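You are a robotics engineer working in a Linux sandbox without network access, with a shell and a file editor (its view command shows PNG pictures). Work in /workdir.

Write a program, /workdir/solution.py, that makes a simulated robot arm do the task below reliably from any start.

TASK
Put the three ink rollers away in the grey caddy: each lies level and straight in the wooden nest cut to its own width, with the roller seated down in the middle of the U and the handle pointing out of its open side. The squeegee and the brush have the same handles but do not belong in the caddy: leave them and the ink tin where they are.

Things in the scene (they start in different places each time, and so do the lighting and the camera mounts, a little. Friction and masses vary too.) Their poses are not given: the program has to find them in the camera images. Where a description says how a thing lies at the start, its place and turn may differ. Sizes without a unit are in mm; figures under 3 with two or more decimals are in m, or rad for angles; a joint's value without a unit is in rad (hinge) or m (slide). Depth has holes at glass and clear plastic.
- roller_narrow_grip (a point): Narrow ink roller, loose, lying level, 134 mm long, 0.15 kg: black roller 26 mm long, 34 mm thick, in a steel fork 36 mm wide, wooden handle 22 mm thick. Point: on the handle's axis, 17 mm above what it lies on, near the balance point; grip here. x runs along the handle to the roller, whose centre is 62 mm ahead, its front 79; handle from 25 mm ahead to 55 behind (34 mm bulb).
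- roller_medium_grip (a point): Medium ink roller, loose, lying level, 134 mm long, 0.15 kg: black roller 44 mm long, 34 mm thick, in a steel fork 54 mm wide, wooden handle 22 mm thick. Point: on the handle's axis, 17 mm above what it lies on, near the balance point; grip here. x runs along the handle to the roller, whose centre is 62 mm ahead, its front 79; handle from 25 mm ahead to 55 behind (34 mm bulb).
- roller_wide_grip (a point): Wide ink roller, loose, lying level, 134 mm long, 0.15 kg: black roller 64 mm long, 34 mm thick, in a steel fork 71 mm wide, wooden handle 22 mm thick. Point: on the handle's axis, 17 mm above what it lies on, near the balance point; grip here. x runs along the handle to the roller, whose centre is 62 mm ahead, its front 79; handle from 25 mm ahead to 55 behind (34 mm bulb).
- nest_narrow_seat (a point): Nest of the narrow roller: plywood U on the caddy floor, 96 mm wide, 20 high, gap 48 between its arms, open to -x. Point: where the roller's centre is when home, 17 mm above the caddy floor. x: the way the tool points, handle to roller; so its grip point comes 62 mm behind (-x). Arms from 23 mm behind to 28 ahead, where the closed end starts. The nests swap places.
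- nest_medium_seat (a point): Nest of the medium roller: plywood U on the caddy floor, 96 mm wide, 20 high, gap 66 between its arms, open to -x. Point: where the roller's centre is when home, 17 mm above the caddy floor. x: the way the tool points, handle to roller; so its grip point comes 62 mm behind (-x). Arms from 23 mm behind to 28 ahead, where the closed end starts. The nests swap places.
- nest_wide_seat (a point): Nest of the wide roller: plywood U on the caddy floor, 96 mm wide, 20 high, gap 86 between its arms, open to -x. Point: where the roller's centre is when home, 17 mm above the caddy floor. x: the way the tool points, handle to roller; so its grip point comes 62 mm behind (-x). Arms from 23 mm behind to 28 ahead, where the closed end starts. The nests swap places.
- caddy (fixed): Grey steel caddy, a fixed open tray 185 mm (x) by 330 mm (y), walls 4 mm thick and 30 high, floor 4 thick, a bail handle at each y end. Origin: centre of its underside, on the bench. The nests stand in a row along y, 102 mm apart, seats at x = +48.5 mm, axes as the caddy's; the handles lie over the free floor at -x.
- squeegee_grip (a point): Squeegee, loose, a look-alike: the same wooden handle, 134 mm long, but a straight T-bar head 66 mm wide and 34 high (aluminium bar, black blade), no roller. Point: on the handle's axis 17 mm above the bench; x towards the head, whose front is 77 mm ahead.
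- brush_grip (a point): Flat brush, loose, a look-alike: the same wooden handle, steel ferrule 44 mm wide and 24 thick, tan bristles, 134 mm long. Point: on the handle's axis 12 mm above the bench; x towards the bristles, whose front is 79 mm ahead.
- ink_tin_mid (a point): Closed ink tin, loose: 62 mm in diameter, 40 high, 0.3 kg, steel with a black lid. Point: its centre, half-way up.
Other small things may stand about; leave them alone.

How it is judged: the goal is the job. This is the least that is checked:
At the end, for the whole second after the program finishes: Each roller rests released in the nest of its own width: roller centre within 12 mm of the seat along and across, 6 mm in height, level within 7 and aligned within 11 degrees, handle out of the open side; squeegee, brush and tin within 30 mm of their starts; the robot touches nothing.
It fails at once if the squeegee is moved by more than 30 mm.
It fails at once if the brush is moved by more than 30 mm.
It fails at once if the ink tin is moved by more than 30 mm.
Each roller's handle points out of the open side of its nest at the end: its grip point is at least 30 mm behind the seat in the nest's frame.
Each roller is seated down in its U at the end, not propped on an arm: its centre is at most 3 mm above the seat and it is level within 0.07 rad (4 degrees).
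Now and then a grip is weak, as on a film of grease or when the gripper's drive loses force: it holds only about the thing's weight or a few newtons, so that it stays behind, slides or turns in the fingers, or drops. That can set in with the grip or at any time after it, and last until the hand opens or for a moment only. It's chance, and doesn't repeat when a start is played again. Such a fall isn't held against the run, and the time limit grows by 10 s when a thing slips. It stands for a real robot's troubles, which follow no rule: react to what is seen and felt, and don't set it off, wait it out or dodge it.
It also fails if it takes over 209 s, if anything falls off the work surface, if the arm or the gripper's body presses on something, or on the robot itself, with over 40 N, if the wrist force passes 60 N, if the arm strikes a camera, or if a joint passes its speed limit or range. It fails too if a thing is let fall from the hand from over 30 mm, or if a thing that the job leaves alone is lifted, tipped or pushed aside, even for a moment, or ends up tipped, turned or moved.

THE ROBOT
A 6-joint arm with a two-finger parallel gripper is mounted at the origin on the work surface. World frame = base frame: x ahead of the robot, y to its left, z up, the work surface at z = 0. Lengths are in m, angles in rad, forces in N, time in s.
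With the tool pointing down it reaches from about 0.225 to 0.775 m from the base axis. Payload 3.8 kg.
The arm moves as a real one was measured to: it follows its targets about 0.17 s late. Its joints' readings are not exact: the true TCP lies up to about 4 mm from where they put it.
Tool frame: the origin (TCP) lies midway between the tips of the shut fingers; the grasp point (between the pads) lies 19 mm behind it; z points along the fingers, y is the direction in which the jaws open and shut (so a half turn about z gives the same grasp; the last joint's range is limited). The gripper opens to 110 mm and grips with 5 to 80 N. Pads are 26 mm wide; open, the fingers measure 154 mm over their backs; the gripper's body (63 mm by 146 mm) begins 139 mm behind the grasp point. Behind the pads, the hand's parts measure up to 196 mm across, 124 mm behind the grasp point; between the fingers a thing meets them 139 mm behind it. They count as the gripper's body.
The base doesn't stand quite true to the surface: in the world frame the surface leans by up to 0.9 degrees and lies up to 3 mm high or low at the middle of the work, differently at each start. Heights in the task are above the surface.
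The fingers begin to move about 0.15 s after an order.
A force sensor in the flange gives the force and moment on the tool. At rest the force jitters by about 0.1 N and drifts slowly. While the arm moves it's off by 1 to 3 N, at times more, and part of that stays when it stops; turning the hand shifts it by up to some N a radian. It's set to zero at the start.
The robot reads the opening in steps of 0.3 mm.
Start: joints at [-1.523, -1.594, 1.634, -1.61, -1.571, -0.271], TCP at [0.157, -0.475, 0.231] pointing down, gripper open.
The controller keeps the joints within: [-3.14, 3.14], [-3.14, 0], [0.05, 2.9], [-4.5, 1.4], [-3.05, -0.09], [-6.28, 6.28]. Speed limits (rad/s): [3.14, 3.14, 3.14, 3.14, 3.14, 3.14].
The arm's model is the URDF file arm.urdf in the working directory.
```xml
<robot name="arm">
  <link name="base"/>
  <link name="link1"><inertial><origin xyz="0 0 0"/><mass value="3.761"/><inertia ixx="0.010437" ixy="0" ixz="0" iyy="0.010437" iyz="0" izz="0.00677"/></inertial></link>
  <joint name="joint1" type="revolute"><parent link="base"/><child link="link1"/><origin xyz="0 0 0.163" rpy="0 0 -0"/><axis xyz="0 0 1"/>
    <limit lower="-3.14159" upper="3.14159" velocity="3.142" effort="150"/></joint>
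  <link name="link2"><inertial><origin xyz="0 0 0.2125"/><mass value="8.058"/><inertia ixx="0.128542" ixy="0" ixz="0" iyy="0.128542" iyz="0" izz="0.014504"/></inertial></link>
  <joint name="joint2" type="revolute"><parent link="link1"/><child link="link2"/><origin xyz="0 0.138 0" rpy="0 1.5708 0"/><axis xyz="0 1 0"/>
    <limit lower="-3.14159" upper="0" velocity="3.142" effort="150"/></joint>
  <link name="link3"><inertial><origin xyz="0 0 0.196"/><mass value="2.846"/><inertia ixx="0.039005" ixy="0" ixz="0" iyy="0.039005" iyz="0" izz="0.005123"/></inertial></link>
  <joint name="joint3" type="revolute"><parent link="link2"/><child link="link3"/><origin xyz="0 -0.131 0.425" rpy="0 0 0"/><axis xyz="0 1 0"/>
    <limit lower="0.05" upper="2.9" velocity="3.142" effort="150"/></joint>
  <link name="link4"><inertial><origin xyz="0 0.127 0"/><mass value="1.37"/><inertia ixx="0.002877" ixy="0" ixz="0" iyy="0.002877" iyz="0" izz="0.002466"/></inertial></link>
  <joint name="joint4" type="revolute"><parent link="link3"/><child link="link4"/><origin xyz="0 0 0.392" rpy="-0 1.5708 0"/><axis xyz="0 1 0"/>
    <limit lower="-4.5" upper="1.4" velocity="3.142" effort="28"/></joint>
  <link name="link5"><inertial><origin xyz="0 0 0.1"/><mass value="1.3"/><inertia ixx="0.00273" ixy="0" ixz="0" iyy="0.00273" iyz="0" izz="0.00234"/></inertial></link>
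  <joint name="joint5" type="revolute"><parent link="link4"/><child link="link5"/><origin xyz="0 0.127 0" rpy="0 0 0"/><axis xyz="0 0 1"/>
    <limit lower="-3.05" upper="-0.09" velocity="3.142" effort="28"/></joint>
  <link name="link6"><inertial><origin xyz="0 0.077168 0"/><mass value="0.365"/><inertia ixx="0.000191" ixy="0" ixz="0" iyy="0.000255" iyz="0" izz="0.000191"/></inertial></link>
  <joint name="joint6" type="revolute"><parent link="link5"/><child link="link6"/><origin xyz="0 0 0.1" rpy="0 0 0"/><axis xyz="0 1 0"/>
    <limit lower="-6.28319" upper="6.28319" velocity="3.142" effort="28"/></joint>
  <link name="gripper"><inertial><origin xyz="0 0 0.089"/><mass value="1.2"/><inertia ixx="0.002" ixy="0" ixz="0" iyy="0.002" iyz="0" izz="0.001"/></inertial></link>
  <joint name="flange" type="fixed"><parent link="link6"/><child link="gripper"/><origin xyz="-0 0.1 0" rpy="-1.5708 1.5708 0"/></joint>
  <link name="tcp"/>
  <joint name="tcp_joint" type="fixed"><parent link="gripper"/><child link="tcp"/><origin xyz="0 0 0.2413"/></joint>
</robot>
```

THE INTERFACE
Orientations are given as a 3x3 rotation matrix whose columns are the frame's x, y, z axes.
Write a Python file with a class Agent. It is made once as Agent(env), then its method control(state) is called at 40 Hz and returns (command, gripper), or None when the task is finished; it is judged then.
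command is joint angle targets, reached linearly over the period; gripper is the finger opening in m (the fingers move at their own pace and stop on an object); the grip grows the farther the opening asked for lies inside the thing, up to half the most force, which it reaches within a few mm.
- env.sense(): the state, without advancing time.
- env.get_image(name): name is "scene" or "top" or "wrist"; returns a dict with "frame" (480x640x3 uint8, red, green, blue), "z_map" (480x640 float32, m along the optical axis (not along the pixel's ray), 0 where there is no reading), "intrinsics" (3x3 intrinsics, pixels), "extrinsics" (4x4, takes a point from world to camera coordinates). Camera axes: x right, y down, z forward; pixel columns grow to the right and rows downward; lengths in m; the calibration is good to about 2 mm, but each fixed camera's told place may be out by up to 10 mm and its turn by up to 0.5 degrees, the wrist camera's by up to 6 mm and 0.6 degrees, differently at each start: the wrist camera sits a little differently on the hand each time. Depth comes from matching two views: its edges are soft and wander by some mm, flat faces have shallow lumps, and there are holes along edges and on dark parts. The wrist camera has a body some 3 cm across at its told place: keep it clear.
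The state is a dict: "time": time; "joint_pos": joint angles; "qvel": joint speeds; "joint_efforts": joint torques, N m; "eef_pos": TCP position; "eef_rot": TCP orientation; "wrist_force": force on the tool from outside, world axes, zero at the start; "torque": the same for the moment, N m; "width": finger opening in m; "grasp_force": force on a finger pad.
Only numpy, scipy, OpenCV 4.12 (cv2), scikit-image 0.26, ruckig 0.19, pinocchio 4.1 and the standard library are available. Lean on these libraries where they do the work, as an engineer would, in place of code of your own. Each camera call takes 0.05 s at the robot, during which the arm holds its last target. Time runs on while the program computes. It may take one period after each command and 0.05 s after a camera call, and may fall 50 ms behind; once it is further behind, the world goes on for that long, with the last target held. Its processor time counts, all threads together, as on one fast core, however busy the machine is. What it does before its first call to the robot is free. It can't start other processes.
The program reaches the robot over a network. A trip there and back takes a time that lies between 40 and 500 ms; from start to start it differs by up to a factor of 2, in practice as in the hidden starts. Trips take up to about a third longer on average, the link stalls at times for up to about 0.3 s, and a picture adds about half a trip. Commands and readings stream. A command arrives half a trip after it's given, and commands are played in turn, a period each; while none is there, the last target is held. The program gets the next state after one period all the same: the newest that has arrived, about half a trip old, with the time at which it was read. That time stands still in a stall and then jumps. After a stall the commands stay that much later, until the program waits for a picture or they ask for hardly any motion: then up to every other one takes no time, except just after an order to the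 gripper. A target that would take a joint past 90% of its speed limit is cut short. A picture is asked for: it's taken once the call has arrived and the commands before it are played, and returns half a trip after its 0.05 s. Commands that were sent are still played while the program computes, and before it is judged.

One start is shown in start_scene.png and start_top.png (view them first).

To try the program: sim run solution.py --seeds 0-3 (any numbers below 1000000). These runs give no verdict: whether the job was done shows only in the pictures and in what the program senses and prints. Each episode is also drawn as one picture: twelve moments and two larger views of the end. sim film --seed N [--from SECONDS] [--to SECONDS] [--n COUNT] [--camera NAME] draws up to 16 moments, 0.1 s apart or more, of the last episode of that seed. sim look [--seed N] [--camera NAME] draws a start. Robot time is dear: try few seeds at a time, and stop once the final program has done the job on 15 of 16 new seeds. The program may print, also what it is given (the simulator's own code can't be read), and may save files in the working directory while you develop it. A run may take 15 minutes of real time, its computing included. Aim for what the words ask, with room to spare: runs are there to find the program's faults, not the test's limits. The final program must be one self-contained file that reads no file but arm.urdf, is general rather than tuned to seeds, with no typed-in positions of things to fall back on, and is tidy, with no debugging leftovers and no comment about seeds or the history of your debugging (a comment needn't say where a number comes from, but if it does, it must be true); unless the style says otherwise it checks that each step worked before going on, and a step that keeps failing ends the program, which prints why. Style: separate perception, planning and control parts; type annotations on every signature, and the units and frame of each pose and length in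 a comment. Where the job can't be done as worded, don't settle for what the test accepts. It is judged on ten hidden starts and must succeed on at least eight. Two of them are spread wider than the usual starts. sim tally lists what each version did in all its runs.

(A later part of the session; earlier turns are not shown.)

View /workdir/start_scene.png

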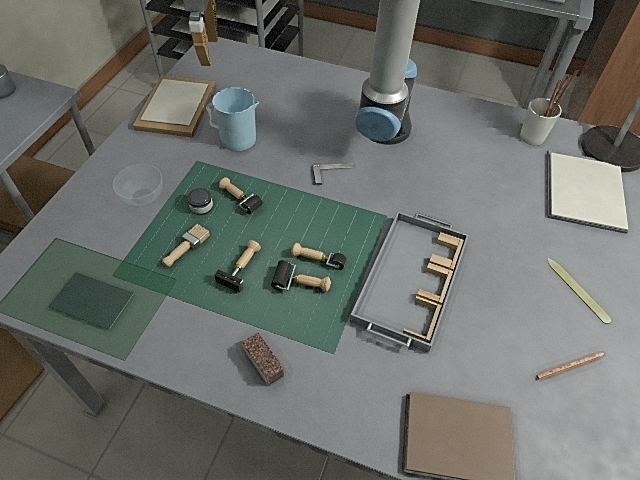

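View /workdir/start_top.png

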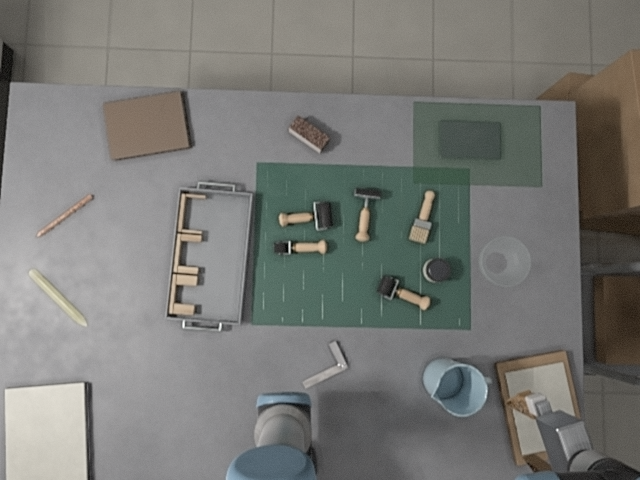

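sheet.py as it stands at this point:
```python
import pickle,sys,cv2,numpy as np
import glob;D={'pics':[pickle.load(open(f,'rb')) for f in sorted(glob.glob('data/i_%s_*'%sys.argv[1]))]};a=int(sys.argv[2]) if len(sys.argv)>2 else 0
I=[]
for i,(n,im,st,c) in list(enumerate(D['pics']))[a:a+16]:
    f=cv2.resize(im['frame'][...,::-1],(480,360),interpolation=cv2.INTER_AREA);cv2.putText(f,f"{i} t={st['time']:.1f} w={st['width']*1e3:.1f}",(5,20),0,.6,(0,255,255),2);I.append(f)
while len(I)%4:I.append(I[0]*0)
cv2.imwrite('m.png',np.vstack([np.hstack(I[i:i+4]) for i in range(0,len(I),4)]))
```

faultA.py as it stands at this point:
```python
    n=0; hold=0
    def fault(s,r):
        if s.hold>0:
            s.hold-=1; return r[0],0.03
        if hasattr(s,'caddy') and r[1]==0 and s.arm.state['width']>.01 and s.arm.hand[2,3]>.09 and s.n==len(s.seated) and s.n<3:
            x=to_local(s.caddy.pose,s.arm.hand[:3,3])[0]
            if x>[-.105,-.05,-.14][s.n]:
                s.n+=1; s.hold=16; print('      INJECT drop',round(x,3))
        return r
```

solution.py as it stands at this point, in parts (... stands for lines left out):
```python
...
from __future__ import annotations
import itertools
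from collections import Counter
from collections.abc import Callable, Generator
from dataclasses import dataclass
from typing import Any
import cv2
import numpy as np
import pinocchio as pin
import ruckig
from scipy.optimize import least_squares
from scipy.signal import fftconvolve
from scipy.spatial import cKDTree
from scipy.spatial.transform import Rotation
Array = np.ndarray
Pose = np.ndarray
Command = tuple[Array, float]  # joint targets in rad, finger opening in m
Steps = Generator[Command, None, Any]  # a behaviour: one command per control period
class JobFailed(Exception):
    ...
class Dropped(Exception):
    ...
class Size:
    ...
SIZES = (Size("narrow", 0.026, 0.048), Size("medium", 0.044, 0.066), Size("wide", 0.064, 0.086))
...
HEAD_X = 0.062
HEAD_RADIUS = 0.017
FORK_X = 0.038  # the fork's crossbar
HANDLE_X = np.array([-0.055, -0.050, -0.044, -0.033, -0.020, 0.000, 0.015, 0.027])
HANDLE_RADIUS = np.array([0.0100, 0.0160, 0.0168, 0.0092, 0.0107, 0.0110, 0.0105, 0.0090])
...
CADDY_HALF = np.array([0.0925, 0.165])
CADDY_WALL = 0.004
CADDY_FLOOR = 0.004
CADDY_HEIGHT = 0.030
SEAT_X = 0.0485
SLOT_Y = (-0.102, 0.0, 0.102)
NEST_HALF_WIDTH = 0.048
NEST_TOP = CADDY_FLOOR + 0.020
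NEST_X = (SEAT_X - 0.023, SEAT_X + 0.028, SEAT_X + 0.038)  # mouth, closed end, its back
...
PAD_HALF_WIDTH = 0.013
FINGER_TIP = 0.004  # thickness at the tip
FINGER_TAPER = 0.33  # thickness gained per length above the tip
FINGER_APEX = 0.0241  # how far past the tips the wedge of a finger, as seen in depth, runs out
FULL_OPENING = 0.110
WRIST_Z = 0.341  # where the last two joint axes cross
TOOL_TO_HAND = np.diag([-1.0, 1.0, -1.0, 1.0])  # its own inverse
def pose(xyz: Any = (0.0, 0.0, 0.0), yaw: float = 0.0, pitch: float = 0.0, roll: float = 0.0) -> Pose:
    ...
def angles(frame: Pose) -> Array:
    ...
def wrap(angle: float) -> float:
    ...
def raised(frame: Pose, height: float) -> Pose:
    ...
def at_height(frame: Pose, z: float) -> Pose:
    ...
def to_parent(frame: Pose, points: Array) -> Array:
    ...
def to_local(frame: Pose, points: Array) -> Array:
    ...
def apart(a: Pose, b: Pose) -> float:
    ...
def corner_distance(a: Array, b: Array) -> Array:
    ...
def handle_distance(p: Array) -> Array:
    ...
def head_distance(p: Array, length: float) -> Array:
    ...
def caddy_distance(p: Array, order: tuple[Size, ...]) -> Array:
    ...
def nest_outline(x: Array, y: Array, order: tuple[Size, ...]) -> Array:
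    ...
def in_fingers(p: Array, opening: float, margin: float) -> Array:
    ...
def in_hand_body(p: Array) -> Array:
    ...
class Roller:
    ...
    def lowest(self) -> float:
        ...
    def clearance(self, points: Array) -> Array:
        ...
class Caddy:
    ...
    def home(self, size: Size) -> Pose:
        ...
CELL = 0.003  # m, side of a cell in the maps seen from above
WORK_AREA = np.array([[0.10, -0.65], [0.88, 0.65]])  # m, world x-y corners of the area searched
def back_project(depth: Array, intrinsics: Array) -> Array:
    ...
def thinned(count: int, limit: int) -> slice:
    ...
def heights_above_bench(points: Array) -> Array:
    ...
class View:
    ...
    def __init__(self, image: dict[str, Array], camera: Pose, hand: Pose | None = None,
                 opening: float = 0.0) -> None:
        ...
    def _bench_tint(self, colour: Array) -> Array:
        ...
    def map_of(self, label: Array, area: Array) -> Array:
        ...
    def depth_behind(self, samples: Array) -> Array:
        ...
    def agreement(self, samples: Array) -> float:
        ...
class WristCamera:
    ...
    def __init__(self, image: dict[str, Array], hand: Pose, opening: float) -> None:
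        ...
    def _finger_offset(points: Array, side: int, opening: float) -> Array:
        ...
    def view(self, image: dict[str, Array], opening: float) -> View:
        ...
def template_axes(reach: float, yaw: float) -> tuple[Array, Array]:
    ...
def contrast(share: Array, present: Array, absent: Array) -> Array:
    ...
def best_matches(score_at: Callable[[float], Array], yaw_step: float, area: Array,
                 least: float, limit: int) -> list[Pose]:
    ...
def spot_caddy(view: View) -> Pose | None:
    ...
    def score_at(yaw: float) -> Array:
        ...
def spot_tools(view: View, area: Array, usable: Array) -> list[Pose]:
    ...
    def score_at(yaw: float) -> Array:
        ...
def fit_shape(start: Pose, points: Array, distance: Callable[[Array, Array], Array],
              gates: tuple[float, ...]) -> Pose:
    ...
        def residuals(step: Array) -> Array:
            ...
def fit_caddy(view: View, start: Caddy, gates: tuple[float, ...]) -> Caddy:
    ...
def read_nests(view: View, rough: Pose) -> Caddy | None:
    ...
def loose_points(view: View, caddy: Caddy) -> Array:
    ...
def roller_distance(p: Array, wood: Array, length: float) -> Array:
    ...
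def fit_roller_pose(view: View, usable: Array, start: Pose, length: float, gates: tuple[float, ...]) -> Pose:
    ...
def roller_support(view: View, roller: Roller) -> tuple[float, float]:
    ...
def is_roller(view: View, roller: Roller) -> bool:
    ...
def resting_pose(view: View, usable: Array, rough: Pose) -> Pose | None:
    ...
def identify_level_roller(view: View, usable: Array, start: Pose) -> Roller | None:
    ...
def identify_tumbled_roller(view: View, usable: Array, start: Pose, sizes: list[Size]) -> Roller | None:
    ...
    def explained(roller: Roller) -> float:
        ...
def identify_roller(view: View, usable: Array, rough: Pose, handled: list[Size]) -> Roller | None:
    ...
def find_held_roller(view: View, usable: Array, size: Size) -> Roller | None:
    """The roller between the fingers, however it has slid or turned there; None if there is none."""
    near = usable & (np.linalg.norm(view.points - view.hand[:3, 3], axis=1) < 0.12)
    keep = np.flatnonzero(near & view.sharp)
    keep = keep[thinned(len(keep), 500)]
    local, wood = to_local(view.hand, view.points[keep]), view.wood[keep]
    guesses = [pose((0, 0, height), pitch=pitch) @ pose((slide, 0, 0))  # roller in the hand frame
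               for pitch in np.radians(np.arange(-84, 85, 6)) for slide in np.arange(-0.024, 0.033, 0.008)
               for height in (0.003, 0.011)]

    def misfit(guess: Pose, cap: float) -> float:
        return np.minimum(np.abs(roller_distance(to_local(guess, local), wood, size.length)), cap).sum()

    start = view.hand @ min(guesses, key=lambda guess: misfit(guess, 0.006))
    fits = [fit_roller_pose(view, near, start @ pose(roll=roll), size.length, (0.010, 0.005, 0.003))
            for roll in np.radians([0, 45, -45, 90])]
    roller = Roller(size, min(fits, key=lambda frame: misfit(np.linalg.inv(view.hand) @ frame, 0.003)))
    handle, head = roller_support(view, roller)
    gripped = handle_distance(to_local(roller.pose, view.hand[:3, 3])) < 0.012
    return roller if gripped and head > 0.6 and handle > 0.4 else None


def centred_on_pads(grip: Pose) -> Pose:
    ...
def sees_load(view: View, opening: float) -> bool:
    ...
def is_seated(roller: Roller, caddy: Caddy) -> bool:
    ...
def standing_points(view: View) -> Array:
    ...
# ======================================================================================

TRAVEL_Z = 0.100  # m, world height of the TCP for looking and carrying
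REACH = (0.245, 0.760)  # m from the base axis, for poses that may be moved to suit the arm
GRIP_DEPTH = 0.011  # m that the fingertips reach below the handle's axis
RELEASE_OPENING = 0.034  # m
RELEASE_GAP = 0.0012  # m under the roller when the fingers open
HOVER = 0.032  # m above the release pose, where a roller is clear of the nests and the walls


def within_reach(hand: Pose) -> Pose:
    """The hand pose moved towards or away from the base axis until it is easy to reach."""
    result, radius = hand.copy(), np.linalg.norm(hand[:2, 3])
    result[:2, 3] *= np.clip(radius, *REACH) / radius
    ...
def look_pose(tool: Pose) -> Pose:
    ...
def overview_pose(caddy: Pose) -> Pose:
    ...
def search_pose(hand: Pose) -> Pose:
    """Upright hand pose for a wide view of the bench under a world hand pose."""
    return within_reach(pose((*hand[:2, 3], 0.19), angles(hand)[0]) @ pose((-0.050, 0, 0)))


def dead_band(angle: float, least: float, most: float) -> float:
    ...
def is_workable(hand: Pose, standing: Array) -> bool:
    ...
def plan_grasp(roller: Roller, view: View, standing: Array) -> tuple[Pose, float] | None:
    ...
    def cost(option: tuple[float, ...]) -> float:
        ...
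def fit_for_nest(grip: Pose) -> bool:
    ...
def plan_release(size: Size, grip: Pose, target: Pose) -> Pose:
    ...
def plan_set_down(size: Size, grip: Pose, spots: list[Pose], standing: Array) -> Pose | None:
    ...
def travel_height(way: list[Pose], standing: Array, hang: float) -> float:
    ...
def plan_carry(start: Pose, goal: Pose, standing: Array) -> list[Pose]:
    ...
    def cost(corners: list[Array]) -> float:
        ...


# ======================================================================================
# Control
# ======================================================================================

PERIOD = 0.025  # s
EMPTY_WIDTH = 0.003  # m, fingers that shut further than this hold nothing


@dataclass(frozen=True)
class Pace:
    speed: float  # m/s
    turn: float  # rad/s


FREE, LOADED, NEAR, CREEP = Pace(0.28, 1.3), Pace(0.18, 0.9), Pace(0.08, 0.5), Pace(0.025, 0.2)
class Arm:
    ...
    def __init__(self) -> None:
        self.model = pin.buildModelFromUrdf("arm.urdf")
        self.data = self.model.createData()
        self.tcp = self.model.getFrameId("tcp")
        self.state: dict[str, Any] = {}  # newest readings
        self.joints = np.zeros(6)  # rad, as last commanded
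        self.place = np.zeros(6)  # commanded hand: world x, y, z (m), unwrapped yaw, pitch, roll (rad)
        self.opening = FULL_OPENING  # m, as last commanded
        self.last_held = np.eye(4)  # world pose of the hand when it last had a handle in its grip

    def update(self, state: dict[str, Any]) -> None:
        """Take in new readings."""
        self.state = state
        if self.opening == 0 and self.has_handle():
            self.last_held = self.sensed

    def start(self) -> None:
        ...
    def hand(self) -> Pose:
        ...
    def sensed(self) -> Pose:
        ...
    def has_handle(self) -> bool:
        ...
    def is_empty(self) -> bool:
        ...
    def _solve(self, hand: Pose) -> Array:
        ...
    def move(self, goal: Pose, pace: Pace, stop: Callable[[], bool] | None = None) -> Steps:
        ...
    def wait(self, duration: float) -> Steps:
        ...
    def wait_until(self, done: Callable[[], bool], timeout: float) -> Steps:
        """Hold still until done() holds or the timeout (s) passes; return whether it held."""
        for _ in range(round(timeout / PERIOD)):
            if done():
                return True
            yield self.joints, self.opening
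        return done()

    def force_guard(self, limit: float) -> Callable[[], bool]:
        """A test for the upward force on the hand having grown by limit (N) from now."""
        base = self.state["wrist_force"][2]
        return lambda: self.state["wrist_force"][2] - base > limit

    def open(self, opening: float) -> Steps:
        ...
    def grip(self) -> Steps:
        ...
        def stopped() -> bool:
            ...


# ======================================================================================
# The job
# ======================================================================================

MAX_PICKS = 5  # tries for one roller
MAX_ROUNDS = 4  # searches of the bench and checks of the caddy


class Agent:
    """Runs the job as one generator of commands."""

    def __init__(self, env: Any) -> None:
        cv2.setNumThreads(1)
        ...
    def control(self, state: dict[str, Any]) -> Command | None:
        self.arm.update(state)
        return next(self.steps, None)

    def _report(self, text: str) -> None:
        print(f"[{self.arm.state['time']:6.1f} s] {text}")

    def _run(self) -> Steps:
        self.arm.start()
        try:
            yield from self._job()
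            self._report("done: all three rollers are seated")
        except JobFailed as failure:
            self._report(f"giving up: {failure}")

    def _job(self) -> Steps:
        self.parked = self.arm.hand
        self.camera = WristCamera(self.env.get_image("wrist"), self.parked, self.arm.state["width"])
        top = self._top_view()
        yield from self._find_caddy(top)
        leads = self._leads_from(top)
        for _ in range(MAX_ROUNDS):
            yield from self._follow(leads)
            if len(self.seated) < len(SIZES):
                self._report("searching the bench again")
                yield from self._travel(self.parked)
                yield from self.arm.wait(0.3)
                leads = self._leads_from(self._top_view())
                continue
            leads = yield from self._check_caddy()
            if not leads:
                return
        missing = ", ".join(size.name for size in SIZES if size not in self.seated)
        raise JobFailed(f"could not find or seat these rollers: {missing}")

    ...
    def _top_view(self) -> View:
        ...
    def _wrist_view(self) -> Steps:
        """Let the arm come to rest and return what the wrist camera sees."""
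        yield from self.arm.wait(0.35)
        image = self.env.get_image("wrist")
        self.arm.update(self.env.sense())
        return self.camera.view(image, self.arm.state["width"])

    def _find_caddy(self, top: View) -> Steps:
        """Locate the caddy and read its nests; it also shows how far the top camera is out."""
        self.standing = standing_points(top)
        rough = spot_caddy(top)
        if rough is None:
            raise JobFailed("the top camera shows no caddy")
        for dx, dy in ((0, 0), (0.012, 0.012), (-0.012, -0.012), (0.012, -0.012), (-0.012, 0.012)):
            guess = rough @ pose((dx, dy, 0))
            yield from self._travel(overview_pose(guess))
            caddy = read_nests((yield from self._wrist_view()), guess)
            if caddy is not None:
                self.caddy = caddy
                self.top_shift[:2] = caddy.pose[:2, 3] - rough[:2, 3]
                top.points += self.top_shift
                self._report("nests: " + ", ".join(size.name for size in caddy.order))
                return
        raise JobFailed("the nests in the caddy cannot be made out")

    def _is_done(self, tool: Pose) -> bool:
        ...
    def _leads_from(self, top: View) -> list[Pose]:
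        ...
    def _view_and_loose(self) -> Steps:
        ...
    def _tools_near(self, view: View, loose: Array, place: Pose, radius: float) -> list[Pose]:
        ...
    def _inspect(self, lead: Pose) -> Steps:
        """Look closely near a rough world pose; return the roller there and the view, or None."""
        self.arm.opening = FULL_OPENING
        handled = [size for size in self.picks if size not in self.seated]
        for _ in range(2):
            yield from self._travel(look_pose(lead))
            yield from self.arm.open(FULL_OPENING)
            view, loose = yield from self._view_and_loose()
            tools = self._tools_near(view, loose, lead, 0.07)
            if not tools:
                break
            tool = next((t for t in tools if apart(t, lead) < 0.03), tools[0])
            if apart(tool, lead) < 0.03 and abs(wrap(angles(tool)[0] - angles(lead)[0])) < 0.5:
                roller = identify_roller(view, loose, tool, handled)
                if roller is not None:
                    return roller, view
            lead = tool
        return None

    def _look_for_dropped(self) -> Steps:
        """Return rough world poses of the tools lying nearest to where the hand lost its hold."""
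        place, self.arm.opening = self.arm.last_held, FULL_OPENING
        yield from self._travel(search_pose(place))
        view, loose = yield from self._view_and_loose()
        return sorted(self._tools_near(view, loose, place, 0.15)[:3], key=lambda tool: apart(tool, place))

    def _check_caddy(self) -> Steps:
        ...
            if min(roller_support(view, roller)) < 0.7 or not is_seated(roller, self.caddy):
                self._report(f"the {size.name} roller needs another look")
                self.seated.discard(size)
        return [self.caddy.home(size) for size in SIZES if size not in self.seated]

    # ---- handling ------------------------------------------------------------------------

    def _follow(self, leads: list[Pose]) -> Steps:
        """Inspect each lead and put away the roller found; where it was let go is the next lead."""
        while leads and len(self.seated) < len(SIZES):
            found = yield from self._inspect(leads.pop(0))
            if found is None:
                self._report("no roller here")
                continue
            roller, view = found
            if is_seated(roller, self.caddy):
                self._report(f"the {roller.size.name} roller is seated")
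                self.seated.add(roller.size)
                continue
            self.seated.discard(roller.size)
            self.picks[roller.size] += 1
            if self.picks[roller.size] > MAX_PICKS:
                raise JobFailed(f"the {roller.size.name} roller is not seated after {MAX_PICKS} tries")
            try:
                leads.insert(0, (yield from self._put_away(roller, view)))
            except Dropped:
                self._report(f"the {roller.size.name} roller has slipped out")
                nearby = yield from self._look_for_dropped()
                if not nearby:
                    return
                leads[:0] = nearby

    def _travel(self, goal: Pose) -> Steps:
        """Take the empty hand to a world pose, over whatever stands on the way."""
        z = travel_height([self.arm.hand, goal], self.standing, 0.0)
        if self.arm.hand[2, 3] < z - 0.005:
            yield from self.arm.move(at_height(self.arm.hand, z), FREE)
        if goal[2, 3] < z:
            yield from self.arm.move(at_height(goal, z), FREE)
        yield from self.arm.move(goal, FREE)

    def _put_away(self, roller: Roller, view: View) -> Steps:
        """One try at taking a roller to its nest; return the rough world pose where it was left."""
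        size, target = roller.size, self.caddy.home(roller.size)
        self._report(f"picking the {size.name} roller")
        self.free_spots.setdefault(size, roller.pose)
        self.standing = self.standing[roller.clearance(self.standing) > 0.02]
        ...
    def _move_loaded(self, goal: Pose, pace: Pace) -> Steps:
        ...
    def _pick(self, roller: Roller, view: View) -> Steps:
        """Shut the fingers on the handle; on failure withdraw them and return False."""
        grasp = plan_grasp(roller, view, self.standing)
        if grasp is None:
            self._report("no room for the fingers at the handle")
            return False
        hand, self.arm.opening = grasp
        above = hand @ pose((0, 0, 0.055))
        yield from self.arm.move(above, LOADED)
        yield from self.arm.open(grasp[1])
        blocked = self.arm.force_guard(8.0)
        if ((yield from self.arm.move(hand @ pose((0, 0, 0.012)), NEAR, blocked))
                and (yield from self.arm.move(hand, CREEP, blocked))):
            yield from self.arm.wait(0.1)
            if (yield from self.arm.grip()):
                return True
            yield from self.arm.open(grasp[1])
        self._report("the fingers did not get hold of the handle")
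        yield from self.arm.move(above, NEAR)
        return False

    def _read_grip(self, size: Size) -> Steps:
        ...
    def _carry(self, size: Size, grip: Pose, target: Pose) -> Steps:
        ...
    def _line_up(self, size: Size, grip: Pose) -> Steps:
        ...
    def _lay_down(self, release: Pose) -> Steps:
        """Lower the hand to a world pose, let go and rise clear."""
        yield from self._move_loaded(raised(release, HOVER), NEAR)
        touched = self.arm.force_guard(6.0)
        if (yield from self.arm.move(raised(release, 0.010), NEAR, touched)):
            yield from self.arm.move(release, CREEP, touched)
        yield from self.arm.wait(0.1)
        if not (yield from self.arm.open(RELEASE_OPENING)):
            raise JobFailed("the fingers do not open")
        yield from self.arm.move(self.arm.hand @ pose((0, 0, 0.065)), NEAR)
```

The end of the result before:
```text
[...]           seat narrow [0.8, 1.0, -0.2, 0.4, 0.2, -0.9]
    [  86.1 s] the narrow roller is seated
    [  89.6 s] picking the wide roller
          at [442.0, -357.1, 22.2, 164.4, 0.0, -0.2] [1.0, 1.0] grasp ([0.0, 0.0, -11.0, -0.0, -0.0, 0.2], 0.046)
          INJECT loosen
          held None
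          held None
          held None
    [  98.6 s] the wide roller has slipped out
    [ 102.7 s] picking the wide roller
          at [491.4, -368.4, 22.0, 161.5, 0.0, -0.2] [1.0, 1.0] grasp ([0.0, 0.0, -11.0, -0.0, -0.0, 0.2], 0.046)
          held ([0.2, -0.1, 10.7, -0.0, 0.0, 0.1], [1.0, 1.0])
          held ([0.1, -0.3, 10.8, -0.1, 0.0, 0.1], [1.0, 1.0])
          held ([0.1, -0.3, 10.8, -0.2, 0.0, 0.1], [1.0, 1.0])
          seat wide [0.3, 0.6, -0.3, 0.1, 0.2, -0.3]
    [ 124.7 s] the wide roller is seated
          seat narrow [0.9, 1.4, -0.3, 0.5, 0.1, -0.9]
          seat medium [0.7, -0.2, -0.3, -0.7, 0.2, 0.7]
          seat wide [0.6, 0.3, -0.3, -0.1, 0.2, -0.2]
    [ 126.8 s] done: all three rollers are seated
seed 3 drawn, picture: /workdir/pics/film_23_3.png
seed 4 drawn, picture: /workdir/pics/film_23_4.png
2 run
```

```bash
cd /workdir; python3 sheet.py 16860284 9
```

View /workdir/m.png

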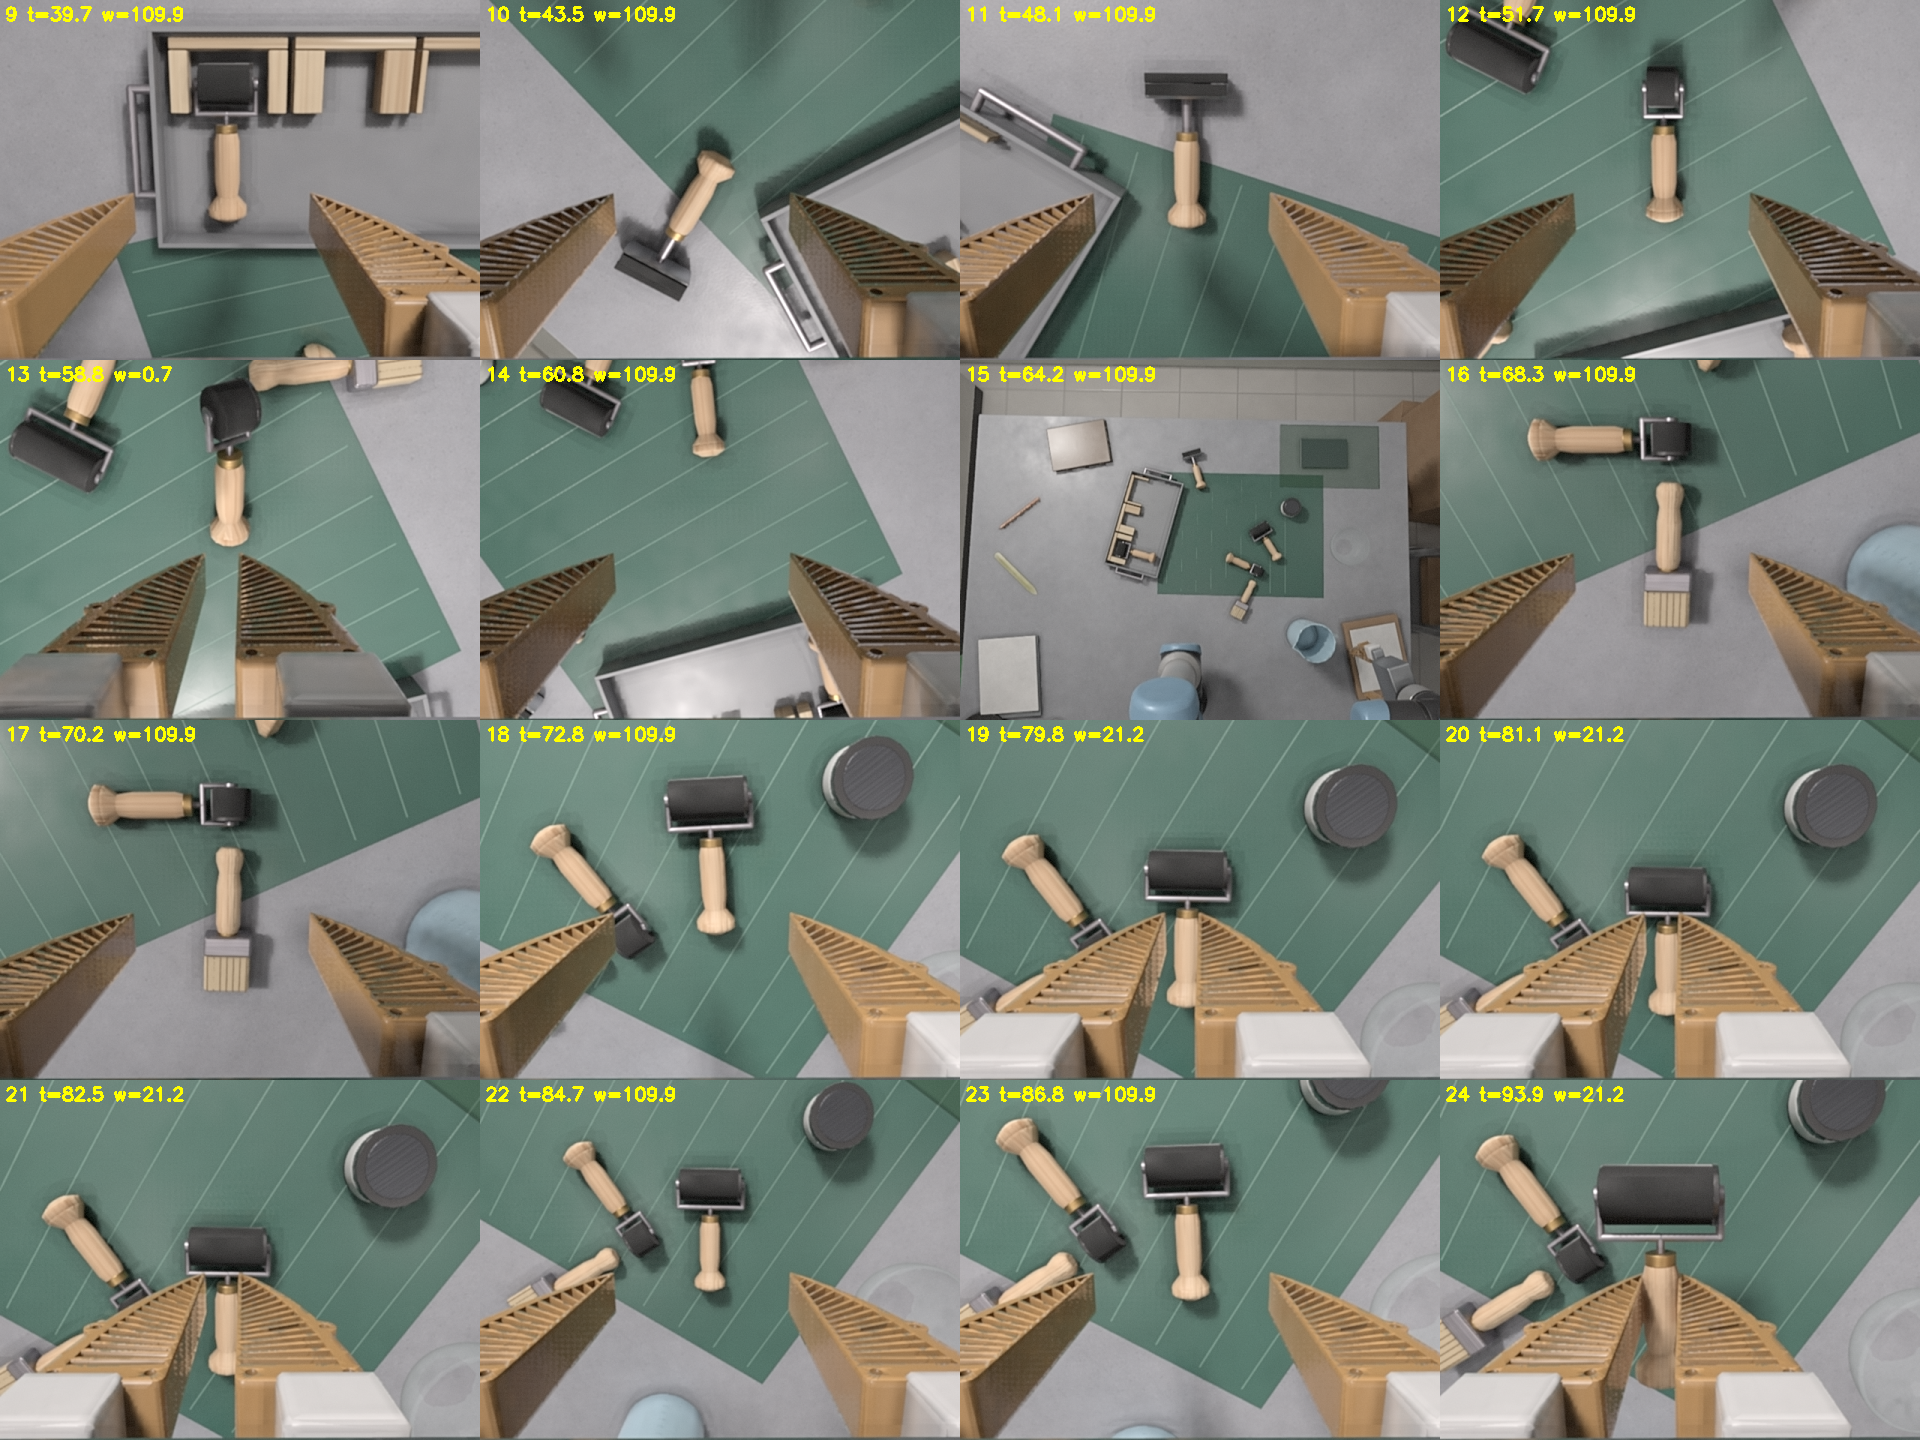

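```bash
cd /workdir; cat solution.py > probe4.py; cat >> probe4.py <<'E'

class Agent(Agent):
    def _put_away(s,roller,view):
        a=s.arm
        yield from s._pick(roller,view); yield from a.wait(.5)
        print('full',a.state['width'],a.state['grasp_force']); w=a.state['width']; h=a.hand
        yield from a.move(raised(h,.02),NEAR)
        for e in(0,.0005,.001,.0015,.002,.0025):
            a.opening=w+e; yield from a.wait(1.3); print(e,a.state['width'],round(a.state['grasp_force'],1))
        a.opening=w+.0015; yield from a.wait(1.2); f0=a.state['wrist_force'][2]; tr=[]
        yield from a.move(raised(h,-.004),Pace(.012,.2)); yield from a.wait(1.2); print('pressed 4mm',a.state['wrist_force'][2]-f0)
        yield from a.open(.034)
        # fingers at the eased opening, lowered over the lying handle
        yield from a.move(raised(h,.033),NEAR); a.opening=w+.0015; yield from a.wait(1.2)
        yield from a.move(h,Pace(.02,.2),lambda:tr.append(a.state['wrist_force'][2]-f0)); yield from a.wait_until(lambda:tr.append(a.state['wrist_force'][2]-f0),1.2); print('over handle',max(tr))
        yield from a.open(.034); yield from a.move(raised(h,.08),NEAR)
        raise JobFailed('probe over')
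E
sim run probe4.py --seeds 5-6
```

```text
seed 5: ran (37.23 s, 1.41 s of it while the program computed)
  peaks (forces smoothed over 0.04 s; joint_speed as a share of its limit): {'wrist_N': 11.42, 'joint_speed': 0.23}
  printed:
    [   5.8 s] nests: wide, narrow, medium
    full 0.018582 39.99993528239429
    0 0.019234 23.6
    0.0005 0.01956 15.6
    0.001 0.019886 9.1
    0.0015 0.020212 5.2
    0.002 0.020538 3.2
    0.0025 0.02119 1.6
    pressed 4mm 12.490898724254606
    over handle 12.695854574857373
    [  35.4 s] giving up: probe over
seed 6: ran (39.01 s, 2.06 s of it while the program computed)
  peaks (forces smoothed over 0.04 s; joint_speed as a share of its limit): {'wrist_N': 11.88, 'joint_speed': 0.51}
  printed:
    [   6.6 s] nests: wide, medium, narrow
    full 0.018582 39.9960608035326
    0 0.019234 23.7
    0.0005 0.01956 15.6
    0.001 0.019886 9.2
    0.0015 0.020212 5.3
    0.002 0.020538 3.2
    0.0025 0.02119 1.6
    pressed 4mm 13.233477275755723
    over handle 13.938503937064446
    [  37.2 s] giving up: probe over
seed 5 drawn, picture: /workdir/pics/film_25_5.png
seed 6 drawn, picture: /workdir/pics/film_25_6.png
2 run
```

```bash
cd /workdir; python3 -c "
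import pickle
L=pickle.load(open('data/l_16540836.pkl','rb'))
p=None
for st,r in L[:-1:8]:
    k=(round(r[1],4),round(st['width'],4),round(st['grasp_force']))
    if k!=p and 54<st['time']<110: print(round(st['time'],1),k,st['eef_pos'][2].round(3))
    p=k
"
```

```text
54.4 (0.046, 0.1007, 0) 0.11
54.5 (0.046, 0.0525, 0) 0.105
54.8 (0.046, 0.046, 0) 0.081
56.8 (0.0, 0.046, 0) 0.018
57.6 (0.0, 0.0186, 40) 0.008
58.6 (0.0, 0.0186, 19) 0.008
59.0 (0.0, 0.0166, 40) 0.02
67.4 (0.034, 0.0166, 40) 0.028
68.3 (0.034, 0.029, 0) 0.019
68.5 (0.034, 0.0339, 0) 0.019
69.7 (0.11, 0.0339, 0) 0.042
70.5 (0.11, 0.0456, 0) 0.067
70.7 (0.11, 0.104, 0) 0.078
70.8 (0.11, 0.1099, 0) 0.092
73.5 (0.038, 0.1099, 0) 0.11
74.2 (0.038, 0.1007, 0) 0.11
74.3 (0.038, 0.0496, 0) 0.105
74.7 (0.038, 0.0381, 0) 0.073
76.7 (0.0, 0.0381, 0) 0.02
77.5 (0.0, 0.0349, 0) 0.008
77.7 (0.0, 0.0166, 40) 0.008
79.5 (0.0, 0.017, 39) 0.053
91.7 (0.034, 0.017, 39) 0.028
92.7 (0.034, 0.0339, 0) 0.018
94.1 (0.11, 0.0339, 0) 0.055
94.7 (0.11, 0.0408, 0) 0.084
94.9 (0.11, 0.104, 0) 0.089
95.1 (0.11, 0.1099, 0) 0.098
100.6 (0.046, 0.1099, 0) 0.11
101.4 (0.046, 0.0525, 0) 0.104
101.6 (0.046, 0.046, 0) 0.086
103.6 (0.0, 0.046, 0) 0.015
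104.4 (0.0, 0.0176, 43) 0.007
104.5 (0.0, 0.0166, 40) 0.007
```

```bash
cd /workdir; python3 - <<'E'
s=open('/workdir/solution.py').read()
def rep(a,b):
    global s
    assert s.count(a)==1,(s.count(a),a)
    s=s.replace(a,b)
def between(a,b,new):
    global s
    i=s.index(a);j=s.index(b,i);s=s[:i]+new+s[j:]
rep("HOVER = 0.032  # m above the release pose, where a roller is clear of the nests and the walls","HOVER = 0.027  # m above the release pose, where a roller is clear of the nests' arms")
rep("""0.19), angles(hand)[0]) @ pose((-0.050, 0, 0)))""","""0.22), angles(hand)[0]))""")
rep("np.arange(-0.024, 0.033, 0.008)","np.arange(-0.024, 0.049, 0.008)")
rep("EMPTY_WIDTH = 0.003  # m, fingers that shut further than this hold nothing\n","""EMPTY_WIDTH = 0.003  # m, fingers that shut further than this hold nothing
EASED_FORCE = 16.0  # N, a grip below this holds a roller but lets it slide if it is pressed on
EASED_OPENING = 0.0196  # m, the most that the fingers are asked to open while holding a handle
""")
rep("""had a handle in its grip
""","""had a handle in its grip
        self.last_width = EASED_OPENING  # m, the opening read at that time
""")
rep("            self.last_held = self.sensed\n","            self.last_held, self.last_width = self.sensed, state[\"width\"]\n")
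between("    def force_guard(","    def open(",'''    def approach(self, goal: Pose, limit: float) -> Steps:
        """Come down to a world pose, slowly at the end; return False if a force over limit (N) resists."""
        base = self.state["wrist_force"][2]

        def blocked() -> bool:
            return self.state["wrist_force"][2] - base > limit

        short = goal.copy()
        back = self.hand[:3, 3] - goal[:3, 3]
        short[:3, 3] += back * min(1.0, 0.012 / np.linalg.norm(back))
        for stage, pace in ((short, NEAR), (goal, CREEP)):
            if not (yield from self.move(stage, pace, blocked)):
                yield from self.wait(1.0)  # the sensor is only true at rest
                if blocked() or not (yield from self.move(stage, CREEP, blocked)):
                    return False
        yield from self.wait(0.1)
        return True

    def ease(self) -> Steps:
        """Lighten the grip, so that the arm cannot press hard on a roller that has slid or dropped."""
        for extra in (0.0007, 0.0012, 0.0018):
            self.opening = min(self.last_width + extra, EASED_OPENING)
            yield from self.wait(0.4)
            if (yield from self.wait_until(lambda: self.state["grasp_force"] < EASED_FORCE, 0.9)):
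                return

''')
between("        blocked = self.arm.force_guard(8.0)","            if (yield from self.arm.grip()):","        if (yield from self.arm.approach(hand, 8.0)):\n")
between("        touched = self.arm.force_guard(6.0)","        if not (yield from self.arm.open(RELEASE_OPENING))","""        yield from self.arm.ease()
        yield from self.arm.approach(release, 8.0)  # if stopped short, the roller rests on something already
""")
between("    def _follow(","    def _travel(",'''    def _follow(self, leads: list[Pose]) -> Steps:
        """Inspect the leads and put away the rollers found, until all are seated or one goes missing."""
        for lead in leads:
            found = yield from self._inspect(lead)
            if found is None:
                self._report("no roller here")
            elif not (yield from self._seat(*found)) or len(self.seated) == len(SIZES):
                return

    def _seat(self, roller: Roller, view: View) -> Steps:
        """Put a roller away, again and again until it is seen seated; return False if it gets lost."""
        size = roller.size
        self.seated.discard(size)
        while not is_seated(roller, self.caddy):
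            self._check_time()
            self.picks[size] += 1
            if self.picks[size] > MAX_PICKS:
                raise JobFailed(f"the {size.name} roller is not seated after {MAX_PICKS} tries")
            try:
                places = [(yield from self._put_away(roller, view))]
            except Dropped:
                self._report(f"the {size.name} roller has slipped out")
                places = yield from self._look_for_dropped()
            for place in places:
                found = yield from self._inspect(place)
                if found is not None and found[0].size == size:
                    roller, view = found
                    break
            else:
                return False
        self._report(f"the {size.name} roller is seated")
        self.seated.add(size)
        return True

''')
rep('''    def _run(self)''','''    def _check_time(self) -> None:
        if self.arm.state["time"] > LAST_START:
            raise JobFailed("no time is left for another try")

    def _run(self)''')
rep("MAX_ROUNDS = 4  # searches of the bench and checks of the caddy\n","MAX_ROUNDS = 5  # searches of the bench and checks of the caddy\nLAST_START = 195.0  # s, no new try or search is begun after this\n")
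rep('''                self._report("searching the bench again")
''','''                self._check_time()
                self._report("searching the bench again")
''')
between("        for _ in range(2):\n            yield from self._travel(look_pose","    def _look_for_dropped",'''        refused = 0
        for _ in range(4):
            yield from self._travel(look_pose(lead))
            yield from self.arm.open(FULL_OPENING)
            view, loose = yield from self._view_and_loose()
            tools = self._tools_near(view, loose, lead, 0.07)
            if not tools:
                break
            tool = next((t for t in tools if apart(t, lead) < 0.03), tools[0])
            if apart(tool, lead) < 0.03 and abs(wrap(angles(tool)[0] - angles(lead)[0])) < 0.5:
                roller = identify_roller(view, loose, tool, handled)
                if roller is None:
                    refused += 1
                    if refused == 2:
                        break
                elif roller.size in handled and apart(roller.pose, lead) > 0.008:
                    tool = roller.pose  # it may still be rolling: wait until two looks agree
                else:
                    return roller, view
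            lead = tool
        return None

''')
rep("def _find_caddy(self, top: View) -> Steps:","def _find_caddy(self, top: View) -> Steps:")
open('/workdir/solution.py','w').write(s)
E
cat > faultD.py <<'E'
    # drops: just before the last descent, across the wall, high over the nests with a sideways throw
    n=0; hold=0
    def _lay_down(s,release):
        if s.n==0 and len(s.seated)==0:
            s.n=1; print('      INJECT drop at hover'); s.arm.opening=.03; yield from s.arm.wait(.4); s.arm.opening=0; 
            s.arm.is_empty=lambda:False
            yield from super()._lay_down(release); del s.arm.is_empty
        else: yield from super()._lay_down(release)
    def fault(s,r):
        if s.hold>0:
            s.hold-=1; return r[0],0.03
        if hasattr(s,'caddy') and r[1]==0 and s.arm.state['width']>.01 and s.arm.hand[2,3]>.09 and s.n==len(s.seated) and 0<s.n<3:
            x=to_local(s.caddy.pose,s.arm.hand[:3,3])[0]
            if x>[0,-.125,-.075][s.n]:
                s.n+=1; s.hold=12; print('      INJECT drop',round(x,3))
        return r
E
python3 mkdev.py faultD.py; sim run dev.py --seeds 8-10 | cut -c1-150 | grep -v held.\(
```

```text
seed 8: ran (127.92 s, 6.48 s of it while the program computed)
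  peaks (forces smoothed over 0.04 s; joint_speed as a share of its limit): {'wrist_N': 16.46, 'joint_speed': 0.59}
  printed:
    id 17414108
    [   7.2 s] nests: narrow, wide, medium
    [  12.5 s] no roller here
    [  16.4 s] picking the medium roller
          at [496.0, -236.7, 18.3, 150.3, -0.1, -0.3] [1.0, 1.0] grasp ([-0.0, 0.1, -11.0, 0.0, 0.1, 0.3], 0.046)
          INJECT drop at hover
          seat medium [4.4, -4.0, -0.1, -2.0, 0.1, -0.3]
    [  39.6 s] the medium roller is seated
    [  43.7 s] picking the wide roller
          at [623.8, -253.3, 17.9, -106.7, 0.3, -0.7] [1.0, 1.0] grasp ([0.1, 0.1, -11.0, -0.0, -0.3, 0.7], 0.046)
          INJECT drop -0.124
    [  57.7 s] the wide roller has slipped out
    [  62.4 s] picking the wide roller
          at [450.7, 200.8, 27.0, 127.7, -11.6, 17.2] [1.0, 1.0] grasp ([-7.0, 0.0, -11.0, 0.0, 0.0, 0.0], 0.046)
          seat wide [-0.4, -1.2, -0.2, -0.6, 0.2, -0.2]
    [  82.7 s] the wide roller is seated
    [  86.6 s] picking the narrow roller
          at [464.1, 40.1, 17.5, -75.0, 0.4, -0.3] [1.0, 1.0] grasp ([0.1, 0.1, -11.0, -0.0, -0.4, 0.3], 0.046)
          INJECT drop -0.073
    [  99.3 s] the narrow roller has slipped out
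          seat narrow [-52.0, 52.9, 0.4, 25.2, 11.2, -0.3]
    [ 103.9 s] picking the narrow roller
          at [549.3, 265.2, 33.9, 118.1, 11.2, -0.1] [1.0, 1.0] grasp ([-0.0, 0.0, -11.0, 0.0, 0.0, 0.1], 0.046)
          seat narrow [-1.2, -1.2, -0.1, -0.9, 0.1, 0.0]
    [ 123.7 s] the narrow roller is seated
          seat narrow [-1.2, -0.3, -0.0, -0.2, 0.0, -2.3]
          seat medium [5.0, -4.6, -0.1, -2.5, 0.2, -0.4]
          seat wide [0.0, -1.2, -0.2, -0.8, 0.2, -0.1]
    [ 126.0 s] done: all three rollers are seated
seed 9: ran (112.27 s, 5.6 s of it while the program computed)
  peaks (forces smoothed over 0.04 s; joint_speed as a share of its limit): {'wrist_N': 16.76, 'joint_speed': 0.44}
  printed:
    id 17415057
    [   6.1 s] nests: wide, narrow, medium
    [  10.3 s] picking the medium roller
          at [528.6, -12.6, 17.5, -117.8, -0.6, -0.9] [1.0, 1.0] grasp ([-0.1, 0.2, -11.0, 0.0, 0.6, 0.9], 0.046)
          INJECT drop at hover
          seat medium [4.9, -3.9, -0.2, -2.3, 0.2, -0.3]
    [  31.3 s] the medium roller is seated
    [  34.0 s] picking the wide roller
          at [680.6, -103.5, 17.3, 54.9, 0.2, 0.2] [1.0, 1.0] grasp ([0.0, -0.0, -11.0, 0.0, -0.2, -0.2], 0.046)
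          INJECT drop -0.124
    [  44.2 s] the wide roller has slipped out
    [  48.4 s] picking the wide roller
          at [672.5, 29.6, 25.4, 72.5, -10.9, -9.1] [1.0, 1.0] grasp ([0.0, 0.0, -11.0, -0.0, 0.0, -0.0], 0.046)
          seat wide [1.9, -0.1, -0.2, 0.2, 0.2, -0.2]
    [  68.5 s] the wide roller is seated
    [  71.6 s] picking the narrow roller
          at [540.4, -257.1, 19.2, 76.9, -0.0, -0.8] [1.0, 1.0] grasp ([-0.0, 0.1, -11.0, 0.0, 0.0, 0.8], 0.046)
          INJECT drop -0.073
    [  83.1 s] the narrow roller has slipped out
          seat narrow [-30.9, -6.5, -0.3, -1.6, 14.1, -1.0]
    [  87.3 s] picking the narrow roller
          at [581.4, 119.2, 35.6, 83.8, 13.9, -0.5] [1.0, 1.0] grasp ([-0.0, 0.1, -11.0, 0.0, 0.0, 0.5], 0.046)
          seat narrow [1.0, -0.0, -0.2, 0.0, 0.1, -1.1]
    [ 108.5 s] the narrow roller is seated
          seat narrow [1.8, -0.1, -0.4, 0.2, 0.3, -0.9]
          seat medium [5.5, -4.1, -0.2, -2.0, 0.0, 0.6]
          seat wide [2.6, -0.6, -0.2, 0.1, 0.2, 0.4]
    [ 110.6 s] done: all three rollers are seated
seed 10: ran (119.66 s, 5.24 s of it while the program computed)
  peaks (forces smoothed over 0.04 s; joint_speed as a share of its limit): {'wrist_N': 17.25, 'joint_speed': 0.33}
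  printed:
    id 17415769
    [   6.3 s] nests: wide, narrow, medium
    [   9.3 s] picking the narrow roller
          at [692.7, -40.0, 17.9, 69.6, -0.1, 0.5] [1.0, 1.0] grasp ([-0.0, -0.1, -11.0, -0.0, 0.1, -0.5], 0.046)
          INJECT drop at hover
          seat narrow [3.7, 0.9, -0.2, -0.2, 0.1, -0.6]
    [  29.8 s] the narrow roller is seated
    [  33.7 s] picking the medium roller
          at [610.5, -258.2, 17.3, -95.9, 0.8, -0.8] [1.0, 1.0] grasp ([0.2, 0.1, -11.0, -0.0, -0.8, 0.8], 0.046)
          INJECT drop -0.123
    [  45.5 s] the medium roller has slipped out
    [  49.9 s] picking the medium roller
          at [507.7, 22.6, 19.1, -7.4, 0.9, 0.7] [1.0, 1.0] grasp ([0.2, -0.1, -11.0, 0.0, -0.9, -0.7], 0.046)
          seat medium [0.7, 1.4, -0.3, -0.1, 0.3, -0.1]
    [  72.8 s] the medium roller is seated
    [  76.8 s] picking the wide roller
          at [480.1, -312.0, 17.9, -89.8, 0.8, -0.3] [1.0, 1.0] grasp ([0.2, 0.0, -11.0, -0.0, -0.8, 0.3], 0.046)
          INJECT drop -0.072
    [  89.6 s] the wide roller has slipped out
          seat wide [-45.2, -1.2, -0.5, -3.1, 11.4, -0.2]
    [  93.9 s] picking the wide roller
          at [620.1, 145.7, 35.4, 75.3, 11.0, 0.9] [1.0, 1.0] grasp ([0.0, -0.2, -11.0, 0.0, 0.0, -0.9], 0.046)
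          seat wide [1.0, 1.9, -0.4, 0.2, 0.3, -0.3]
    [ 115.6 s] the wide roller is seated
          seat narrow [4.2, -0.6, -0.2, -1.1, 0.1, -1.2]
          seat medium [1.1, 0.1, -0.2, -0.6, 0.1, 0.4]
          seat wide [1.6, 2.4, -0.2, 0.9, 0.2, -0.2]
    [ 117.9 s] done: all three rollers are seated
seed 8 drawn, picture: /workdir/pics/film_28_8.png
seed 9 drawn, picture: /workdir/pics/film_28_9.png
seed 10 drawn, picture: /workdir/pics/film_28_10.png
3 run
```

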